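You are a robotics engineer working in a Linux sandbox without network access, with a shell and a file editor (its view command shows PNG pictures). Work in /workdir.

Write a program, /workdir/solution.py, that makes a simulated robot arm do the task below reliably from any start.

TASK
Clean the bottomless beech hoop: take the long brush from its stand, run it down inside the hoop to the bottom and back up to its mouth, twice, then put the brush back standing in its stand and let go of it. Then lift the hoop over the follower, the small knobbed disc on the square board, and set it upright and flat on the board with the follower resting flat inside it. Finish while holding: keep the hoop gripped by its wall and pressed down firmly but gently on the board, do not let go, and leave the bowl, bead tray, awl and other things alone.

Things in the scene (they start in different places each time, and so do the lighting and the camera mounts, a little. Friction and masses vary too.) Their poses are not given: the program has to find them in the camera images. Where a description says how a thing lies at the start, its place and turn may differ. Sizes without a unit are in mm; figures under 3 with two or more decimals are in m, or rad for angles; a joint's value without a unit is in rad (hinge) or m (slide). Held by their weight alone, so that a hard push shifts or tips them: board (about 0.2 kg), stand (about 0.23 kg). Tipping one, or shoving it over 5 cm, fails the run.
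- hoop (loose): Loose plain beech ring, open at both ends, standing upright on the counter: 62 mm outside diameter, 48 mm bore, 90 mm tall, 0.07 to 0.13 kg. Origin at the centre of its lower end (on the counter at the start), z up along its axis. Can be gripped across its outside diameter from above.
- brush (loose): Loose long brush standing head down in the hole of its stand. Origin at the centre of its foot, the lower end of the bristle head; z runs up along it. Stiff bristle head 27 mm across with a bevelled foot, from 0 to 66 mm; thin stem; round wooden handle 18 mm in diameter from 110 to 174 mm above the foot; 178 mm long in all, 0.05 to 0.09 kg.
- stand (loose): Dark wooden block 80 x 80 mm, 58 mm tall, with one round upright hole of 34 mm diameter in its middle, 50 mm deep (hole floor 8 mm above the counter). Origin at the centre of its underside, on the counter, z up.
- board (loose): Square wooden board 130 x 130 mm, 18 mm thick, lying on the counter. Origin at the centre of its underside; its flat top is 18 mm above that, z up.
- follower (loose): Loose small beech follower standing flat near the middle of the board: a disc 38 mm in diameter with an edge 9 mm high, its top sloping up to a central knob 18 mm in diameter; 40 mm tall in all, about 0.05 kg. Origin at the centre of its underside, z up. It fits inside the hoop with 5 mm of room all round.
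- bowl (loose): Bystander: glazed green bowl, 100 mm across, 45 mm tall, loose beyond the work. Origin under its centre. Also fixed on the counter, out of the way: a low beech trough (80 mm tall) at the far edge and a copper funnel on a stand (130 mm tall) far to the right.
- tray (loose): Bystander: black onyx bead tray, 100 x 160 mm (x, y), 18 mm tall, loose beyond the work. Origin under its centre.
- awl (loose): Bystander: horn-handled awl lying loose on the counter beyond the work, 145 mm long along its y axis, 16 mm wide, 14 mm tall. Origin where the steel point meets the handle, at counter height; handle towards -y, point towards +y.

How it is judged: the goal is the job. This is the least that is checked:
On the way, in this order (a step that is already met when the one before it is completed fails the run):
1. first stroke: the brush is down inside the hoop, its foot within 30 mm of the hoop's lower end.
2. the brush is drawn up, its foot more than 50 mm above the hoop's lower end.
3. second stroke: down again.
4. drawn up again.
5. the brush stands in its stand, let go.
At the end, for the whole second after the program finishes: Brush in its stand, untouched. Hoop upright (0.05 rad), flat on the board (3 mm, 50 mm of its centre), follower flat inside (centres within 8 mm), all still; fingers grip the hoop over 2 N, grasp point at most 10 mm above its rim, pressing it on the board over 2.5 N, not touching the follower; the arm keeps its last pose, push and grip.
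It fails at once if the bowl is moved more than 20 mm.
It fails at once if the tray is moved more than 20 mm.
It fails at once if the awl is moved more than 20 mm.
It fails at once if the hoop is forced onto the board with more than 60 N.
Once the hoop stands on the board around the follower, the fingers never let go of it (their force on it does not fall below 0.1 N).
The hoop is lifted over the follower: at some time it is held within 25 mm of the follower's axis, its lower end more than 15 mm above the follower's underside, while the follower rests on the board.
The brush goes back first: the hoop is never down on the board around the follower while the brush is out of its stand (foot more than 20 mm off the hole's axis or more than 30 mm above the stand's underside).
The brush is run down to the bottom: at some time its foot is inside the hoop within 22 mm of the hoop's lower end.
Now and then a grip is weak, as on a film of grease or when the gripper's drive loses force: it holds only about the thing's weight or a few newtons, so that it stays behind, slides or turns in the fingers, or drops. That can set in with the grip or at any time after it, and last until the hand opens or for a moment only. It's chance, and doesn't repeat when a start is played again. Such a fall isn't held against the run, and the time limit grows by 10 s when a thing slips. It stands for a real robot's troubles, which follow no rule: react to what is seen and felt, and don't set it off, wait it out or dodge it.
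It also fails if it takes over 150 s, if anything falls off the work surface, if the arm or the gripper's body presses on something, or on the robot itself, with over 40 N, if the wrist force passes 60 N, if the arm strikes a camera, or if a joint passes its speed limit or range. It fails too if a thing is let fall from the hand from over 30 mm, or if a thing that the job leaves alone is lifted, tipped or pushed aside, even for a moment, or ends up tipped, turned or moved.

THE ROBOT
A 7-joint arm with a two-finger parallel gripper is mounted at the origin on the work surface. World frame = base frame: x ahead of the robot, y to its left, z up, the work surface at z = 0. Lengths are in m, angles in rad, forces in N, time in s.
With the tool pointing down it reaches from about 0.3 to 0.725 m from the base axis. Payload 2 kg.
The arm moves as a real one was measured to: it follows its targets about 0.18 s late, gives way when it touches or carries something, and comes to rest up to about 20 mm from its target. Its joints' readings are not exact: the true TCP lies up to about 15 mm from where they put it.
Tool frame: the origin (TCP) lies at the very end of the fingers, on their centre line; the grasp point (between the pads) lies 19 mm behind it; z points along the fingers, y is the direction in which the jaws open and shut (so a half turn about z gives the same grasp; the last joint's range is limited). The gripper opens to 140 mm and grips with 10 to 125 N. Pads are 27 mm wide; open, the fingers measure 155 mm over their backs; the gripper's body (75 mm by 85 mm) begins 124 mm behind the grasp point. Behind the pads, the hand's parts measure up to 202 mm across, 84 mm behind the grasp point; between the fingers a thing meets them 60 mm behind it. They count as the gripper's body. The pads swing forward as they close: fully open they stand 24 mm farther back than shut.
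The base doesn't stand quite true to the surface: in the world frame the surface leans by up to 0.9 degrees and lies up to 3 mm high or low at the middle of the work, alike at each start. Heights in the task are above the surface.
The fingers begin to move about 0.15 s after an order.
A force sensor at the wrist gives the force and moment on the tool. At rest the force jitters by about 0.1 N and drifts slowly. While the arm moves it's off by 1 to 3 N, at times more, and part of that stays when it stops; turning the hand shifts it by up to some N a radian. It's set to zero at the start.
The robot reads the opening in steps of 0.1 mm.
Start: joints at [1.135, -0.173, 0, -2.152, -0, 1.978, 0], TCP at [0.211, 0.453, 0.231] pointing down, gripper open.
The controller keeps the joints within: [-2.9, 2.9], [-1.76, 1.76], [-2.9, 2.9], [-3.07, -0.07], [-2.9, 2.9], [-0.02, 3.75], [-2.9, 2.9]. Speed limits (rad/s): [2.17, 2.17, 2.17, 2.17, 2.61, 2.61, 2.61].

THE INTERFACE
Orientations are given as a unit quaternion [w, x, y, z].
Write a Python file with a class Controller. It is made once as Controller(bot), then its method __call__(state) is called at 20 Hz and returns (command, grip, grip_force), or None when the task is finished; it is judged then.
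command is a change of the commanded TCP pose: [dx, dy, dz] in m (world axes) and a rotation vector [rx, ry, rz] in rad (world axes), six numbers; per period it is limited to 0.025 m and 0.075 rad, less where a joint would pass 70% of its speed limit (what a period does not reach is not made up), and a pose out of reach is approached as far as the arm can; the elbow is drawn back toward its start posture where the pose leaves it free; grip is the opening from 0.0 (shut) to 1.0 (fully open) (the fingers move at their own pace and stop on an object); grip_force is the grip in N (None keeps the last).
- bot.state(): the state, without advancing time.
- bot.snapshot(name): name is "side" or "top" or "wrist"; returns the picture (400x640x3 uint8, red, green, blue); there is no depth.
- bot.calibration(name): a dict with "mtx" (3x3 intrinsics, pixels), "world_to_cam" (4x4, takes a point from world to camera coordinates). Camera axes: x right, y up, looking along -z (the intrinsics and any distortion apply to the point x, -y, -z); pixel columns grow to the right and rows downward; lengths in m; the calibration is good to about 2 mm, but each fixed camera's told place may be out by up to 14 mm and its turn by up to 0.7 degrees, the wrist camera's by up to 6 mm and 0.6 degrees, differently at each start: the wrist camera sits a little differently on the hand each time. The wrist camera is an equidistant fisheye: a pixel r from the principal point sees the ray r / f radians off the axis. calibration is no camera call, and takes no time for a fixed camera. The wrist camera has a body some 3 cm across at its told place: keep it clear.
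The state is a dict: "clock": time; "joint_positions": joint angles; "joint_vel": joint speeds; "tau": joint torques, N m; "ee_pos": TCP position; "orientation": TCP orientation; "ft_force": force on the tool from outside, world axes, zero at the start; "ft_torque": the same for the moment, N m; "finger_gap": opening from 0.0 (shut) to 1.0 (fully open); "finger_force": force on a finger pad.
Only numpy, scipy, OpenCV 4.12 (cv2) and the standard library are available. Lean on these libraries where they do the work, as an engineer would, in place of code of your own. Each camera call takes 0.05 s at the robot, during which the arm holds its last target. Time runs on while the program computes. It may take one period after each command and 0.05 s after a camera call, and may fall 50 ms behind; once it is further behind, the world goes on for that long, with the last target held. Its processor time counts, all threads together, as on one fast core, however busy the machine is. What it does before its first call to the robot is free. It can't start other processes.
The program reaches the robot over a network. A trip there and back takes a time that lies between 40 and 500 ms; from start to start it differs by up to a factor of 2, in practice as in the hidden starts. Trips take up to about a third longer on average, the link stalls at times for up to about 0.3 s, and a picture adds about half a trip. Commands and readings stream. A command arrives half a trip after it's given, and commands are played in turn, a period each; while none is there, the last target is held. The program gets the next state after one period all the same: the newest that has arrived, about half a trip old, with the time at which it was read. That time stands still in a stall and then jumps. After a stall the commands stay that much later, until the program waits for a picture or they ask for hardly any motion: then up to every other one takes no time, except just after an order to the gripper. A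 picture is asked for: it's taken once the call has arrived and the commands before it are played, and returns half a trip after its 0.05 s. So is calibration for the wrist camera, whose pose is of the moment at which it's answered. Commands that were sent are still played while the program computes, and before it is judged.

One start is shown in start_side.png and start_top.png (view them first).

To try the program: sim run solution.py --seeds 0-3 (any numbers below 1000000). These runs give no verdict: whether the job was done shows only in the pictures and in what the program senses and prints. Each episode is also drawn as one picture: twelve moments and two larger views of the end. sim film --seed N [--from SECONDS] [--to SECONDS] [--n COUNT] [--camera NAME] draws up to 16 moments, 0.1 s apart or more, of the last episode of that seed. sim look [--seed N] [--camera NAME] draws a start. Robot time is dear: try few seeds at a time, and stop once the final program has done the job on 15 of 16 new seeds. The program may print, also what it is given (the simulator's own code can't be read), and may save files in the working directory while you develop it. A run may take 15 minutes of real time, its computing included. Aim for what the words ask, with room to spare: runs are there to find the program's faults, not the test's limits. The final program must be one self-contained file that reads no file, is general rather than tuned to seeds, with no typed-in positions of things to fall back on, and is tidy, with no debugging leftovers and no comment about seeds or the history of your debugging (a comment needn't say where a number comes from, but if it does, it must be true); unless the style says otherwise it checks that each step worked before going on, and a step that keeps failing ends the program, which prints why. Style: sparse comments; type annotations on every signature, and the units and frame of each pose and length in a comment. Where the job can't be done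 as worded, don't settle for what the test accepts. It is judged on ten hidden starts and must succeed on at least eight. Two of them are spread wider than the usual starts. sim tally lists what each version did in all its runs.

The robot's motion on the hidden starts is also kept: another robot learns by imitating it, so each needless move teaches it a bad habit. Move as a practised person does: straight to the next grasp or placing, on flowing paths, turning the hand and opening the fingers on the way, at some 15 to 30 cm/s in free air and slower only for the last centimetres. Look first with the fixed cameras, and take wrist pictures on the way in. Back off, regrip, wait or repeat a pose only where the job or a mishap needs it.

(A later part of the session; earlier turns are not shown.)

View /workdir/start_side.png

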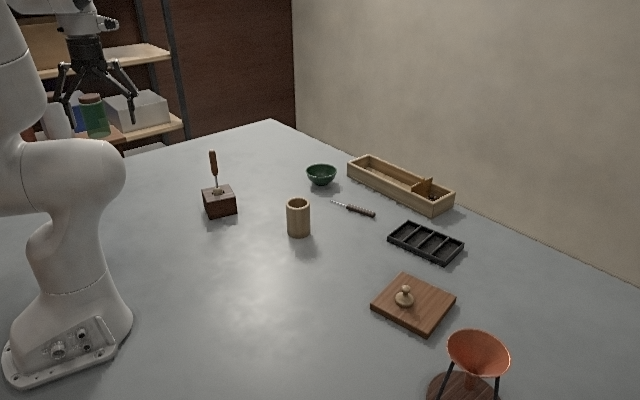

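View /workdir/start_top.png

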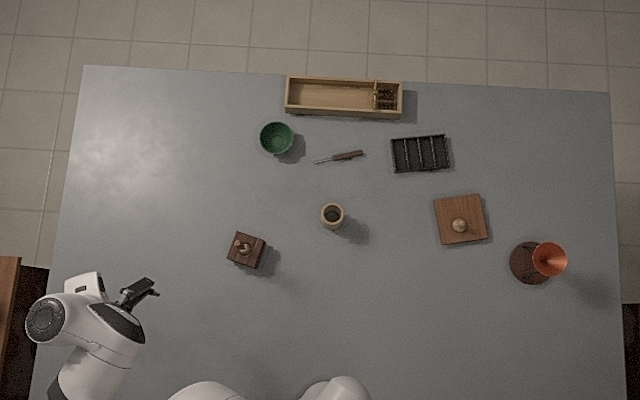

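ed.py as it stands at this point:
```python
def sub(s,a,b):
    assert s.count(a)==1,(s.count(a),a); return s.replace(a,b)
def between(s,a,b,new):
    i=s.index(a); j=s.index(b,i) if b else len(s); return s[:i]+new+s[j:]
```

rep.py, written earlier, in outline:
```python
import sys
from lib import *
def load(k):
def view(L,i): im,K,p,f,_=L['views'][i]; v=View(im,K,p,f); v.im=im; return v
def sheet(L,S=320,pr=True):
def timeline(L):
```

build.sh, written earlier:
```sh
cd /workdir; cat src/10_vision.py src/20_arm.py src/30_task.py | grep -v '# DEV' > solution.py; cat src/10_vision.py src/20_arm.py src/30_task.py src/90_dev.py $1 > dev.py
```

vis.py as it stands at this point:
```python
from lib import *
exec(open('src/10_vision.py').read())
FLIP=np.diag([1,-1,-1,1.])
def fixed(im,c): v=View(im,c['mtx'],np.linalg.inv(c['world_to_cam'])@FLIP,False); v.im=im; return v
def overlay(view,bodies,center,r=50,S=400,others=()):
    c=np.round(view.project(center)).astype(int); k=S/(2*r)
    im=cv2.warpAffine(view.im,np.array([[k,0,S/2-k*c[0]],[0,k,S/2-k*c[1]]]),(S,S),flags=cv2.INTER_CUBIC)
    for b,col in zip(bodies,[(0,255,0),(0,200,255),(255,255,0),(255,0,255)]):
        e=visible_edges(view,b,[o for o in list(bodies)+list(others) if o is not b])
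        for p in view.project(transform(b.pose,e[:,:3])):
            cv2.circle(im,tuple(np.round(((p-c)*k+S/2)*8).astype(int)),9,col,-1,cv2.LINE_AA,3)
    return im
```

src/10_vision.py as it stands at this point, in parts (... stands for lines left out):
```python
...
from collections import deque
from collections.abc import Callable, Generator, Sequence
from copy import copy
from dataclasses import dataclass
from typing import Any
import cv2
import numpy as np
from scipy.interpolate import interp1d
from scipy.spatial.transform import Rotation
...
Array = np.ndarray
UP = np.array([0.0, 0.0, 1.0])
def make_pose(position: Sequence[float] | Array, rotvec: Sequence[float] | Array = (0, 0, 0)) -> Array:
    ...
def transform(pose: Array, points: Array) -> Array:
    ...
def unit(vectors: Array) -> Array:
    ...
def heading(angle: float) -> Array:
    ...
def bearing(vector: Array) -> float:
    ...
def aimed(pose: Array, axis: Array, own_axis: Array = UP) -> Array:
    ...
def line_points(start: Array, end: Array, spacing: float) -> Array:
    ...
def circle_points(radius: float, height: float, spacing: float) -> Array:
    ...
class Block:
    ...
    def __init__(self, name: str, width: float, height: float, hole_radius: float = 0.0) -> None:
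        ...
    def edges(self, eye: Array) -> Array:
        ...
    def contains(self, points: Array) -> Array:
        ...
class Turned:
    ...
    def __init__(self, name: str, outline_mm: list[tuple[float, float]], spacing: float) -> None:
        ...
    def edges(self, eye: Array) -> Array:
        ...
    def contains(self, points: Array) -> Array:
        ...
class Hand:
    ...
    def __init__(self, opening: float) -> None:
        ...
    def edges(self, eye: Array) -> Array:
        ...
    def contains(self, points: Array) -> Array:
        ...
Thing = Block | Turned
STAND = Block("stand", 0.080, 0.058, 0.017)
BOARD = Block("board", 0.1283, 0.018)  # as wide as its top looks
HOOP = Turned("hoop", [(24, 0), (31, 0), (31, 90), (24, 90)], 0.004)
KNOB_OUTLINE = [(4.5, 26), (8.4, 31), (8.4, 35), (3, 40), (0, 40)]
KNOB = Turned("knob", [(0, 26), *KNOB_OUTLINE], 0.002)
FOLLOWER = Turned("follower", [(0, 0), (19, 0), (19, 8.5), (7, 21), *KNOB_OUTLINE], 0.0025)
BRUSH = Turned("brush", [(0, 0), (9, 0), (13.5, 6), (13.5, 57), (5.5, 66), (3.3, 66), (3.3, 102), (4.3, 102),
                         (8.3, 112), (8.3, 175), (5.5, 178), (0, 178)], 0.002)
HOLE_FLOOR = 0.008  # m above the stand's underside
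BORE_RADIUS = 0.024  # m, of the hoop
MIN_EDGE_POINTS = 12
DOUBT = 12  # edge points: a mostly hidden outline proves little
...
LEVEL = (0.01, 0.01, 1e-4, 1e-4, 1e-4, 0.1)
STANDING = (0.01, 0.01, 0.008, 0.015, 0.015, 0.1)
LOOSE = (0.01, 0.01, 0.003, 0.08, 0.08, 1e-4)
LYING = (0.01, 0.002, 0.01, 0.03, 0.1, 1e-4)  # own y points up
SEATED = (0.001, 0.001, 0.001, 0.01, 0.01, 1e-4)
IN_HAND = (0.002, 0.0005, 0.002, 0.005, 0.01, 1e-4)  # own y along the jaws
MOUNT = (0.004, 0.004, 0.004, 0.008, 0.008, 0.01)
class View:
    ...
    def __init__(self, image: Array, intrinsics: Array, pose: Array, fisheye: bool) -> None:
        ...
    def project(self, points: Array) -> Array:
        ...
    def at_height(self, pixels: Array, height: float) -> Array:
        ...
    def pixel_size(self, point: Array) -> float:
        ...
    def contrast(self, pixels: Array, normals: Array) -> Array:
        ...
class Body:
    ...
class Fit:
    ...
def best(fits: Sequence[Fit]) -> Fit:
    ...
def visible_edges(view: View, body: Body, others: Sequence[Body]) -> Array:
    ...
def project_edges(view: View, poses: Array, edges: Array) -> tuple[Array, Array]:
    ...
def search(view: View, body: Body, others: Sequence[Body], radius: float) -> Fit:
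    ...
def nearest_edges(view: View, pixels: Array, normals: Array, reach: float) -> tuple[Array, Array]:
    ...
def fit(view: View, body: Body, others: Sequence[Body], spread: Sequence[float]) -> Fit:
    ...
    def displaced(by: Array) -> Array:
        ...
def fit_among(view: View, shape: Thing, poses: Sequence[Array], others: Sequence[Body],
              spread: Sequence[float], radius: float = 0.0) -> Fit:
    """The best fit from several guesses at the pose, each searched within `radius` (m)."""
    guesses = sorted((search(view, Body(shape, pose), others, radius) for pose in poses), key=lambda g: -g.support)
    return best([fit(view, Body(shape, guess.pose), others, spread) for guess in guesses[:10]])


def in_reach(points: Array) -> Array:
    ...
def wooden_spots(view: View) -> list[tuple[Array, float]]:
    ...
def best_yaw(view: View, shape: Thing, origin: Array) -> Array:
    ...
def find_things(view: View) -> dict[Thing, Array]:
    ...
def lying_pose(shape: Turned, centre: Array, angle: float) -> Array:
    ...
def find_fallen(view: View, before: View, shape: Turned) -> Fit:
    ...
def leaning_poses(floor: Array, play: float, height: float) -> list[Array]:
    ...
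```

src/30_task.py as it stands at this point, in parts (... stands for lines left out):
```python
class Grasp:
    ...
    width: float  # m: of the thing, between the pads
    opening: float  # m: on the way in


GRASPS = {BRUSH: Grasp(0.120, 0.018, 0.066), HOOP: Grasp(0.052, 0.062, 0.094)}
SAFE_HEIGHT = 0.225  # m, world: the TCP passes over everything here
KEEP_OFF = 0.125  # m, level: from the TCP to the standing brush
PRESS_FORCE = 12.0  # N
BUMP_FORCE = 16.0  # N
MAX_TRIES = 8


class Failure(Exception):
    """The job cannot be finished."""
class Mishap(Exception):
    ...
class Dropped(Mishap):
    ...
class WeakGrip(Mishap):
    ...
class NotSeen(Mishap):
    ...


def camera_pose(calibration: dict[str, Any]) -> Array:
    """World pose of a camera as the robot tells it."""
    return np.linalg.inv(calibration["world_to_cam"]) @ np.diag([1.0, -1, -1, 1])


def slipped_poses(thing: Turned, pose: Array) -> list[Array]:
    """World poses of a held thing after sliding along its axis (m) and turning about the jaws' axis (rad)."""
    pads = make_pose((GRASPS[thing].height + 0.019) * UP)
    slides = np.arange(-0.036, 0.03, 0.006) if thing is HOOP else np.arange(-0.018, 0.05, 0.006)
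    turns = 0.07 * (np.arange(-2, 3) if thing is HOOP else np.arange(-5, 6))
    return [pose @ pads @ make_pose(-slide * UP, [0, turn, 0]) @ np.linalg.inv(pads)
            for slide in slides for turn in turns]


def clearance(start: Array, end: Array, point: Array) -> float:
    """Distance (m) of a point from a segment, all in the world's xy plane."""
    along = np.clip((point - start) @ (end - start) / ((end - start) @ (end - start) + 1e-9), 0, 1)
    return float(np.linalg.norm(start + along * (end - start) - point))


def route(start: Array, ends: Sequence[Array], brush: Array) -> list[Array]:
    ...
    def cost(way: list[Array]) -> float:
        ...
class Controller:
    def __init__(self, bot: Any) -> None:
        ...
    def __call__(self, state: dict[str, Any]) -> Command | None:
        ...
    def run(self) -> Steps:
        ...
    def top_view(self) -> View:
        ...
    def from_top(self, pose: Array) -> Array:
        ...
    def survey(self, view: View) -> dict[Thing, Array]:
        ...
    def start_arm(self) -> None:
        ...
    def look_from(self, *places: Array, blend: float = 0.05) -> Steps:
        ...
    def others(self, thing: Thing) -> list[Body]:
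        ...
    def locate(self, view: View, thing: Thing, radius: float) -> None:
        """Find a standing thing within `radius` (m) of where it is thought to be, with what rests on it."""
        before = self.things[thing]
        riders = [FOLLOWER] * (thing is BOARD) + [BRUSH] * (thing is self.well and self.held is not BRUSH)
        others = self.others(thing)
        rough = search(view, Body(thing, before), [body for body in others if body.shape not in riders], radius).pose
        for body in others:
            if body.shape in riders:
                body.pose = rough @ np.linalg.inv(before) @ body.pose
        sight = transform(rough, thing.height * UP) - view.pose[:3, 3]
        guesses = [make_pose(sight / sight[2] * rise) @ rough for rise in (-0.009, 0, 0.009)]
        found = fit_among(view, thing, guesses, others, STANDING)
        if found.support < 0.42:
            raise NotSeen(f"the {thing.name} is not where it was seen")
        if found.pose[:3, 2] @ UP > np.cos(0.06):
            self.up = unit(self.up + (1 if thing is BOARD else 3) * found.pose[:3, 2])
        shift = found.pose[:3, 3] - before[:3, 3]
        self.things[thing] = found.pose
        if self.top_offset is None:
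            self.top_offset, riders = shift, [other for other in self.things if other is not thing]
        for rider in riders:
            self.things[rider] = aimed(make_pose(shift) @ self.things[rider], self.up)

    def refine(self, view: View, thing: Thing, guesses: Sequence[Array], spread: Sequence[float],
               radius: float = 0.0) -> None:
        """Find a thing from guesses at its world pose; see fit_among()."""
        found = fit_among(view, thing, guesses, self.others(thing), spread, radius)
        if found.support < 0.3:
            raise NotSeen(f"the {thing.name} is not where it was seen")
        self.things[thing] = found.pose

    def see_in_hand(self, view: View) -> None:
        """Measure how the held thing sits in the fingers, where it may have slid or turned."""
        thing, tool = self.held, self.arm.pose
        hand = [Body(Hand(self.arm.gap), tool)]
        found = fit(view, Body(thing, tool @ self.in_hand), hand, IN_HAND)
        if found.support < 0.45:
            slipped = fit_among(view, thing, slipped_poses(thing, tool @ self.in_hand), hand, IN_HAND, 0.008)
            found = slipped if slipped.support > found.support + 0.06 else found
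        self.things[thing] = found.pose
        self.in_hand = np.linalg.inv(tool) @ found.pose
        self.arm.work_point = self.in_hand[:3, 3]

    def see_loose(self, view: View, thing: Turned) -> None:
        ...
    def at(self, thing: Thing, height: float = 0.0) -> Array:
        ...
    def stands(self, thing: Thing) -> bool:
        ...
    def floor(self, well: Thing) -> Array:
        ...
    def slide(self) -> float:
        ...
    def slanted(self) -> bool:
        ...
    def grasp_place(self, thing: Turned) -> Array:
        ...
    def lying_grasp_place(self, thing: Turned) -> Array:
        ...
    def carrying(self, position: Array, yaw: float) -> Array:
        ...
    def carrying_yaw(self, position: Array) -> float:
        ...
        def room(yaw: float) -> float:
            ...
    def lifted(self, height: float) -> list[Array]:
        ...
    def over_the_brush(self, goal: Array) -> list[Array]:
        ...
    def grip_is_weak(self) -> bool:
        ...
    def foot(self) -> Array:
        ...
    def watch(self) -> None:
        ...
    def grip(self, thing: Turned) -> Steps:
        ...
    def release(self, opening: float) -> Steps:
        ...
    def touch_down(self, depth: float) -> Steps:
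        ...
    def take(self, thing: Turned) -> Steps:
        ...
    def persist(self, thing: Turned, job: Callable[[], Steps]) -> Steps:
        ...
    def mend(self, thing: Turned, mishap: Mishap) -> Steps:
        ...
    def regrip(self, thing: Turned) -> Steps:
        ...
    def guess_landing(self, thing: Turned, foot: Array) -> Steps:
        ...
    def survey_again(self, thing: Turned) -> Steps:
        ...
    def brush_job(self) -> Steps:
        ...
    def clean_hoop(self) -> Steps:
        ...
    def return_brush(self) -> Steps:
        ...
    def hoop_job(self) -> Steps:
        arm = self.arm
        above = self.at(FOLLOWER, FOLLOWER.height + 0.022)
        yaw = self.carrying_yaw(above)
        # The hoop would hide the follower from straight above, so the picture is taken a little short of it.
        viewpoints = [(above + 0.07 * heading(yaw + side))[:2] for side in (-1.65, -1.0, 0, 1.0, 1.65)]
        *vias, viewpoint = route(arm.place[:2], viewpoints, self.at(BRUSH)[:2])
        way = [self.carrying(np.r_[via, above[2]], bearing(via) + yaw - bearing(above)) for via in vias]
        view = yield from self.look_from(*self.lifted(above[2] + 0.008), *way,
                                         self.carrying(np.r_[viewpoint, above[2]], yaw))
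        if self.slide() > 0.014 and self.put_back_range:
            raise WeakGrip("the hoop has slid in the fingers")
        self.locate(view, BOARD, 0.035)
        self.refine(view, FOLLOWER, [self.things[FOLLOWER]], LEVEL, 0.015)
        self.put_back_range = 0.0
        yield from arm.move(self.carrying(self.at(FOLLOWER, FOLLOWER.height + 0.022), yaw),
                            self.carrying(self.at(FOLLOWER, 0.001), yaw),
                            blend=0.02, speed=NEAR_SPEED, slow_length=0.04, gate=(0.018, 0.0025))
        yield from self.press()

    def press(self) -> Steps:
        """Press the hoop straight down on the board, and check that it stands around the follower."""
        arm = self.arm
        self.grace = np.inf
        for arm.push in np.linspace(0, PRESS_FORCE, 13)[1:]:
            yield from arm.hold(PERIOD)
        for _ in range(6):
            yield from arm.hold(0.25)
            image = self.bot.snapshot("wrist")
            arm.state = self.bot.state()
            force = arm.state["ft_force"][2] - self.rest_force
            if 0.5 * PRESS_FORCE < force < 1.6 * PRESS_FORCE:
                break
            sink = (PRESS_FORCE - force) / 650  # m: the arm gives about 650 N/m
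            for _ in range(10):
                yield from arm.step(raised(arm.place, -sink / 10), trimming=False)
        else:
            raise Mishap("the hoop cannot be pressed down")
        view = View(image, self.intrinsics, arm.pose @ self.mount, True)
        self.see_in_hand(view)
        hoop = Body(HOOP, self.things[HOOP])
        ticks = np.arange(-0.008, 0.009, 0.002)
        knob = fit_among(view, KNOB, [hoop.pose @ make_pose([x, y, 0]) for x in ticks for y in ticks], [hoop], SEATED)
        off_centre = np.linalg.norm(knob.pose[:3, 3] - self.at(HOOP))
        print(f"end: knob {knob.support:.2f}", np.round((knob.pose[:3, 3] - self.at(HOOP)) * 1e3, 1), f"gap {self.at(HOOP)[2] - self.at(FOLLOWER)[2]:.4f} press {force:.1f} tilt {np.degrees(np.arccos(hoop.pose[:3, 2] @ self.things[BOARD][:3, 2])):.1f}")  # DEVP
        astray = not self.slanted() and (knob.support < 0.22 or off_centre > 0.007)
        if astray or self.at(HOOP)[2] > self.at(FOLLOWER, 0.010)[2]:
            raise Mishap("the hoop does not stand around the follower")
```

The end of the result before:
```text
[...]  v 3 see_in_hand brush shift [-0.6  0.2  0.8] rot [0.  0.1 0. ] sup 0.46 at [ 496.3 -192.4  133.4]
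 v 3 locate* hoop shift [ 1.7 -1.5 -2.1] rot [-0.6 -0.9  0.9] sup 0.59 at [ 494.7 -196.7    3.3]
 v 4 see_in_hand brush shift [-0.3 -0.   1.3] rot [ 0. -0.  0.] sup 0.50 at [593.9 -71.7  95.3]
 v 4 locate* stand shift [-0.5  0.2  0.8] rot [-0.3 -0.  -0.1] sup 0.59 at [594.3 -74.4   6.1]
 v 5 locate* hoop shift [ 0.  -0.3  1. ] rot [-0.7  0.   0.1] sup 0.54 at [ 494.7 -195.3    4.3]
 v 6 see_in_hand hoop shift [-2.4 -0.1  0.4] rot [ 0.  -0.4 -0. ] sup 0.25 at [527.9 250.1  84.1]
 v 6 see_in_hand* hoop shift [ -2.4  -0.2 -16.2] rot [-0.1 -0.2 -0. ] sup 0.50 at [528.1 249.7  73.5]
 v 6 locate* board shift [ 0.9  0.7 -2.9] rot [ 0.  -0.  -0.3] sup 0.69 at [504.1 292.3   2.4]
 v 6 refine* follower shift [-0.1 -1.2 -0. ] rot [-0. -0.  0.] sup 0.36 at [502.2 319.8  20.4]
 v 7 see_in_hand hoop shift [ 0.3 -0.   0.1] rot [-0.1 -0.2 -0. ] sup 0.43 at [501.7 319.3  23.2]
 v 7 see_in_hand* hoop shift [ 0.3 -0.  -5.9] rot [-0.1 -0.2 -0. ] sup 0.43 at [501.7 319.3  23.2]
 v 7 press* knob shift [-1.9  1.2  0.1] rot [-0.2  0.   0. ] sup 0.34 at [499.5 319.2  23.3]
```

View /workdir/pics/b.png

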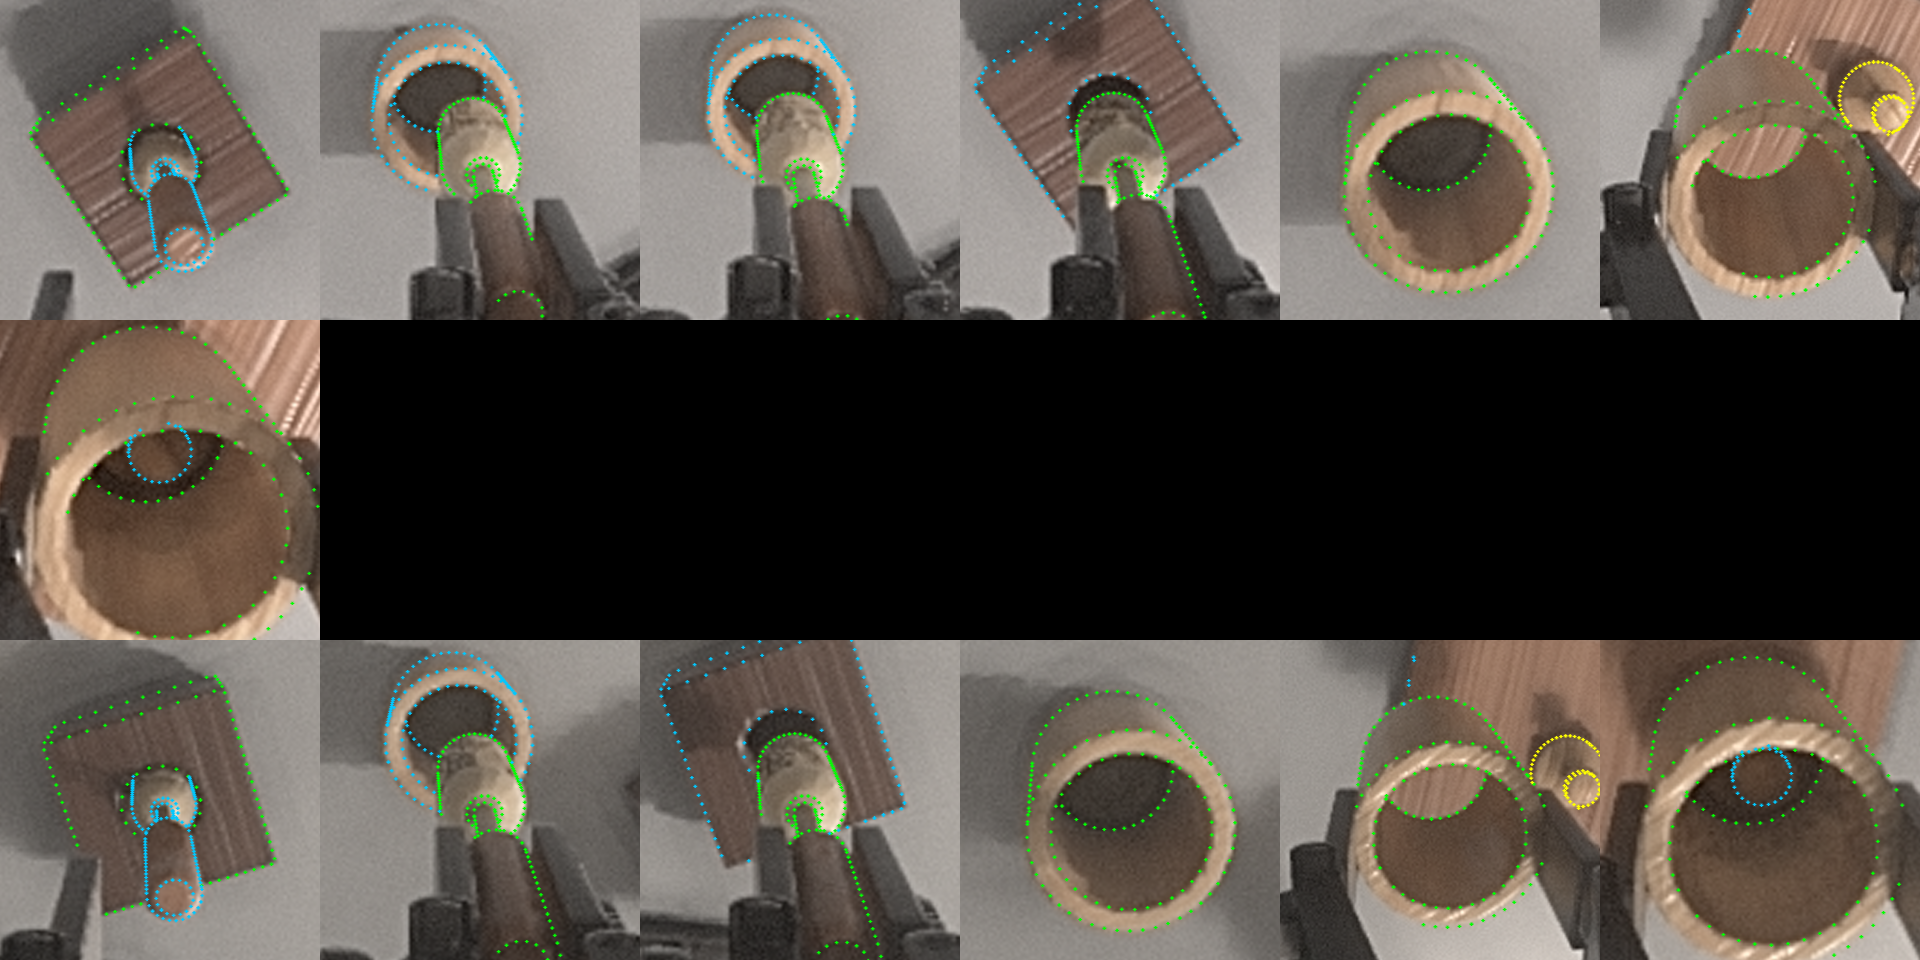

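```bash
cd /workdir; python3 - <<'E'
from ed import *
s=open('src/10_vision.py').read()
s=sub(s,"for guess in guesses[:10]]","for guess in guesses[:3 + len(guesses) // 15]]")
open('src/10_vision.py','w').write(s)
s=open('src/30_task.py').read()
s=between(s,"def slipped_poses","def clearance",'''def slipped_poses(thing: Turned, pose: Array, turns: Sequence[float]) -> list[Array]:
    """World poses of a held thing after sliding along its axis and turning (rad) about the jaws' axis."""
    pads = make_pose((GRASPS[thing].height + 0.019) * UP)
    slides = np.arange(-0.036, 0.03, 0.006) if thing is HOOP else np.arange(-0.018, 0.05, 0.006)  # m
    return [pose @ pads @ make_pose(-slide * UP, [0, turn, 0]) @ np.linalg.inv(pads)
            for slide in slides for turn in turns]


''')
s=between(s,"        if found.support < 0.45:","        self.things[thing] = found.pose\n        self.in_hand",'''        for turns, enough in (([0.0], 0.55), (np.arange(-0.35, 0.36, 0.07), 0.38)):
            if found.support < enough:
                guesses = slipped_poses(thing, tool @ self.in_hand, turns)
                slipped = fit_among(view, thing, guesses, hand, IN_HAND, 0.006)
                found = slipped if slipped.support > found.support + 0.05 else found
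''')
s=sub(s,"if found.support < 0.42:","if found.support < 0.33:")
s=sub(s,"if found.support < 0.3:","if found.support < (0.2 if thing is FOLLOWER else 0.3):")
s=sub(s,"PRESS_FORCE = 12.0","PRESS_FORCE = 10.0")
s=sub(s,"0.5 * PRESS_FORCE < force < 1.6 * PRESS_FORCE","0.6 * PRESS_FORCE < force < 1.7 * PRESS_FORCE")
s=sub(s,"self.at(FOLLOWER, 0.001)","self.at(FOLLOWER, 0.002)")
s=sub(s,"knob.support < 0.22","knob.support < 0.2")
open('src/30_task.py','w').write(s)
E
cat > summ.py <<'E'
from rep import *
ims=[]
for k in sys.argv[1:]:
    L=load(k);g=L['log'];d={}
    for f in L['fits']:
        if f[0]>1 and 'find' not in f[8]: d.setdefault((f[0],f[1]),[]).append(f[7])
    waits={}
    for l in g:
        if 'wait_for' in l['names'] and 'move' in l['names']: waits[l['names'][-4]]=waits.get(l['names'][-4],0)+1
    hoop=[f for f in L['fits'] if f[1]=='hoop' and f[8]=='locate*'];st=[f for f in L['fits'] if f[1]=='stand' and f[8]=='locate*']
    H=hoop[0][6];z=np.array([(np.linalg.inv(H)@pose(l['st'])@l['inh'])[:3,3] for l in g if l['held']=='brush']);ins=z[np.hypot(z[:,0],z[:,1])<.024]
    i=np.flatnonzero(ins[:,2]<.025);lat=np.hypot(*ins[ins[:,2]<.09][:,:2].T).max()
    print(k,' '.join(f'{n[:3]}{max(v):.2f}' for (i_,n),v in d.items()),waits,'| foot min %.0f mid %.0f lat %.1f'%(ins[:,2].min()*1e3,ins[i[0]:i[-1],2].max()*1e3,lat*1e3),'hoop moved',np.round((hoop[1][6]-H)[:3,3]*1e3,1) if len(hoop)>1 else '','F',np.round(g[-1]['st']['ft_force'],1))
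    x=sheet(L,240,False);ims+=x[:8]+[x[0]*0]*(8-len(x[:8]))
save('b.png',grid(ims,8))
E
sh build.sh; sim run dev.py --seeds 20-27 | grep -v 'drawn\|printed\| log'; python3 summ.py -8 -7 -6 -5 -4 -3 -2 -1
```

View /workdir/pics/b.png

```text
seed 20: ran (30.77 s, 0.24 s of it while the program computed)
  peaks (forces smoothed over 0.04 s; joint_speed as a share of its limit): {'wrist_N': 9.26, 'joint_speed': 0.38}
    end: knob 0.39 [ 2.8 -1.7 -0.2] gap -0.0036 press 10.3 tilt 0.3
seed 21: ran (40.15 s, 0.23 s of it while the program computed)
  peaks (forces smoothed over 0.04 s; joint_speed as a share of its limit): {'wrist_N': 9.19, 'joint_speed': 0.3}
    end: knob 0.42 [ 0.9 -3.9 -0. ] gap -0.0048 press 10.4 tilt 0.8
seed 22: ran (40.78 s, 0.23 s of it while the program computed)
  peaks (forces smoothed over 0.04 s; joint_speed as a share of its limit): {'wrist_N': 7.44, 'joint_speed': 0.36}
    end: knob 0.42 [ 1.4 -2.  -0.1] gap -0.0041 press 8.1 tilt 0.5
seed 23: ran (31.51 s, 0.16 s of it while the program computed)
  peaks (forces smoothed over 0.04 s; joint_speed as a share of its limit): {'wrist_N': 7.48, 'joint_speed': 0.23}
    end: knob 0.42 [ 2.8 -3.2 -0. ] gap -0.0066 press 8.3 tilt 0.9
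seed 24: ran (32.37 s, 0.28 s of it while the program computed)
  peaks (forces smoothed over 0.04 s; joint_speed as a share of its limit): {'wrist_N': 6.4, 'joint_speed': 0.42}
    end: knob 0.46 [ 1.  -3.3  0.1] gap -0.0064 press 6.1 tilt 0.6
seed 25: ran (35.06 s, 0.09 s of it while the program computed)
  peaks (forces smoothed over 0.04 s; joint_speed as a share of its limit): {'wrist_N': 10.76, 'joint_speed': 0.23}
    end: knob 0.47 [0.8 1.1 0.2] gap 0.0053 press 12.0 tilt 0.8
seed 26: ran (32.83 s, 0.19 s of it while the program computed)
  peaks (forces smoothed over 0.04 s; joint_speed as a share of its limit): {'wrist_N': 12.97, 'joint_speed': 0.34}
    end: knob 0.47 [-3.   2.3  0.1] gap 0.0021 press 13.5 tilt 0.9
seed 27: ran (30.49 s, 0.24 s of it while the program computed)
  peaks (forces smoothed over 0.04 s; joint_speed as a share of its limit): {'wrist_N': 8.22, 'joint_speed': 0.24}
    end: knob 0.41 [-0.5 -3.2  0.1] gap -0.0067 press 8.1 tilt 0.7
8 run
-8 sta0.56 bru0.48 bru0.53 hoo0.65 bru0.56 sta0.65 hoo0.63 hoo0.56 boa0.77 fol0.49 hoo0.55 kno0.39 {'return_brush': 3, 'hoop_job': 1} | foot min 9 mid 88 lat 4.0 hoop moved [-2.2  1.2  4.5] F [ 1.8 -0.5  9.3]
-7 sta0.64 bru0.49 bru0.52 hoo0.67 bru0.58 sta0.70 hoo0.70 hoo0.60 boa0.61 fol0.54 hoo0.60 kno0.42 {'hoop_job': 2} | foot min 9 mid 88 lat 4.0 hoop moved [-2.7  1.7  6.2] F [-1.7 -2.5  7.4]
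-6 sta0.66 bru0.45 bru0.55 hoo0.72 bru0.56 sta0.73 hoo0.69 hoo0.56 boa0.57 fol0.54 hoo0.56 kno0.42 {'return_brush': 7, 'hoop_job': 3} | foot min 9 mid 88 lat 4.0 hoop moved [-2.   0.7  0.6] F [-1.9  0.9  7.3]
-5 sta0.69 bru0.53 bru0.55 hoo0.72 bru0.53 sta0.73 hoo0.65 hoo0.58 boa0.74 fol0.32 hoo0.51 kno0.42 {'return_brush': 6, 'hoop_job': 2} | foot min 9 mid 88 lat 3.6 hoop moved [-1.8  0.6  0.4] F [-1.2 -0.5  9.5]
-4 sta0.64 bru0.56 bru0.51 hoo0.68 bru0.55 sta0.71 hoo0.66 hoo0.54 boa0.71 fol0.51 hoo0.56 kno0.46 {'hoop_job': 2} | foot min 9 mid 88 lat 3.4 hoop moved [-1.4  2.3  0.4] F [0.7 1.2 4.9]
-3 sta0.76 bru0.55 bru0.46 hoo0.73 bru0.59 sta0.79 hoo0.73 hoo0.55 boa0.73 fol0.57 hoo0.57 kno0.47 {} | foot min 9 mid 88 lat 3.1 hoop moved [ 1.1  3.  -0.1] F [-2.5  1.3 11.2]
-2 sta0.62 bru0.54 bru0.50 hoo0.67 bru0.57 sta0.74 hoo0.67 hoo0.59 boa0.75 fol0.50 hoo0.60 kno0.41 {} | foot min 9 mid 88 lat 3.8 hoop moved [-0.6  1.2 -1. ] F [-3.4 -0.2  7.9]
-1 sta0.62 bru0.56 bru0.56 hoo0.67 bru0.64 sta0.63 hoo0.70 hoo0.55 boa0.66 fol0.46 hoo0.53 kno0.47 {'hoop_job': 1} | foot min 14 mid 88 lat 3.1 hoop moved [-0.4  2.   2.2] F [-2.3 -1.9 12.1]
```

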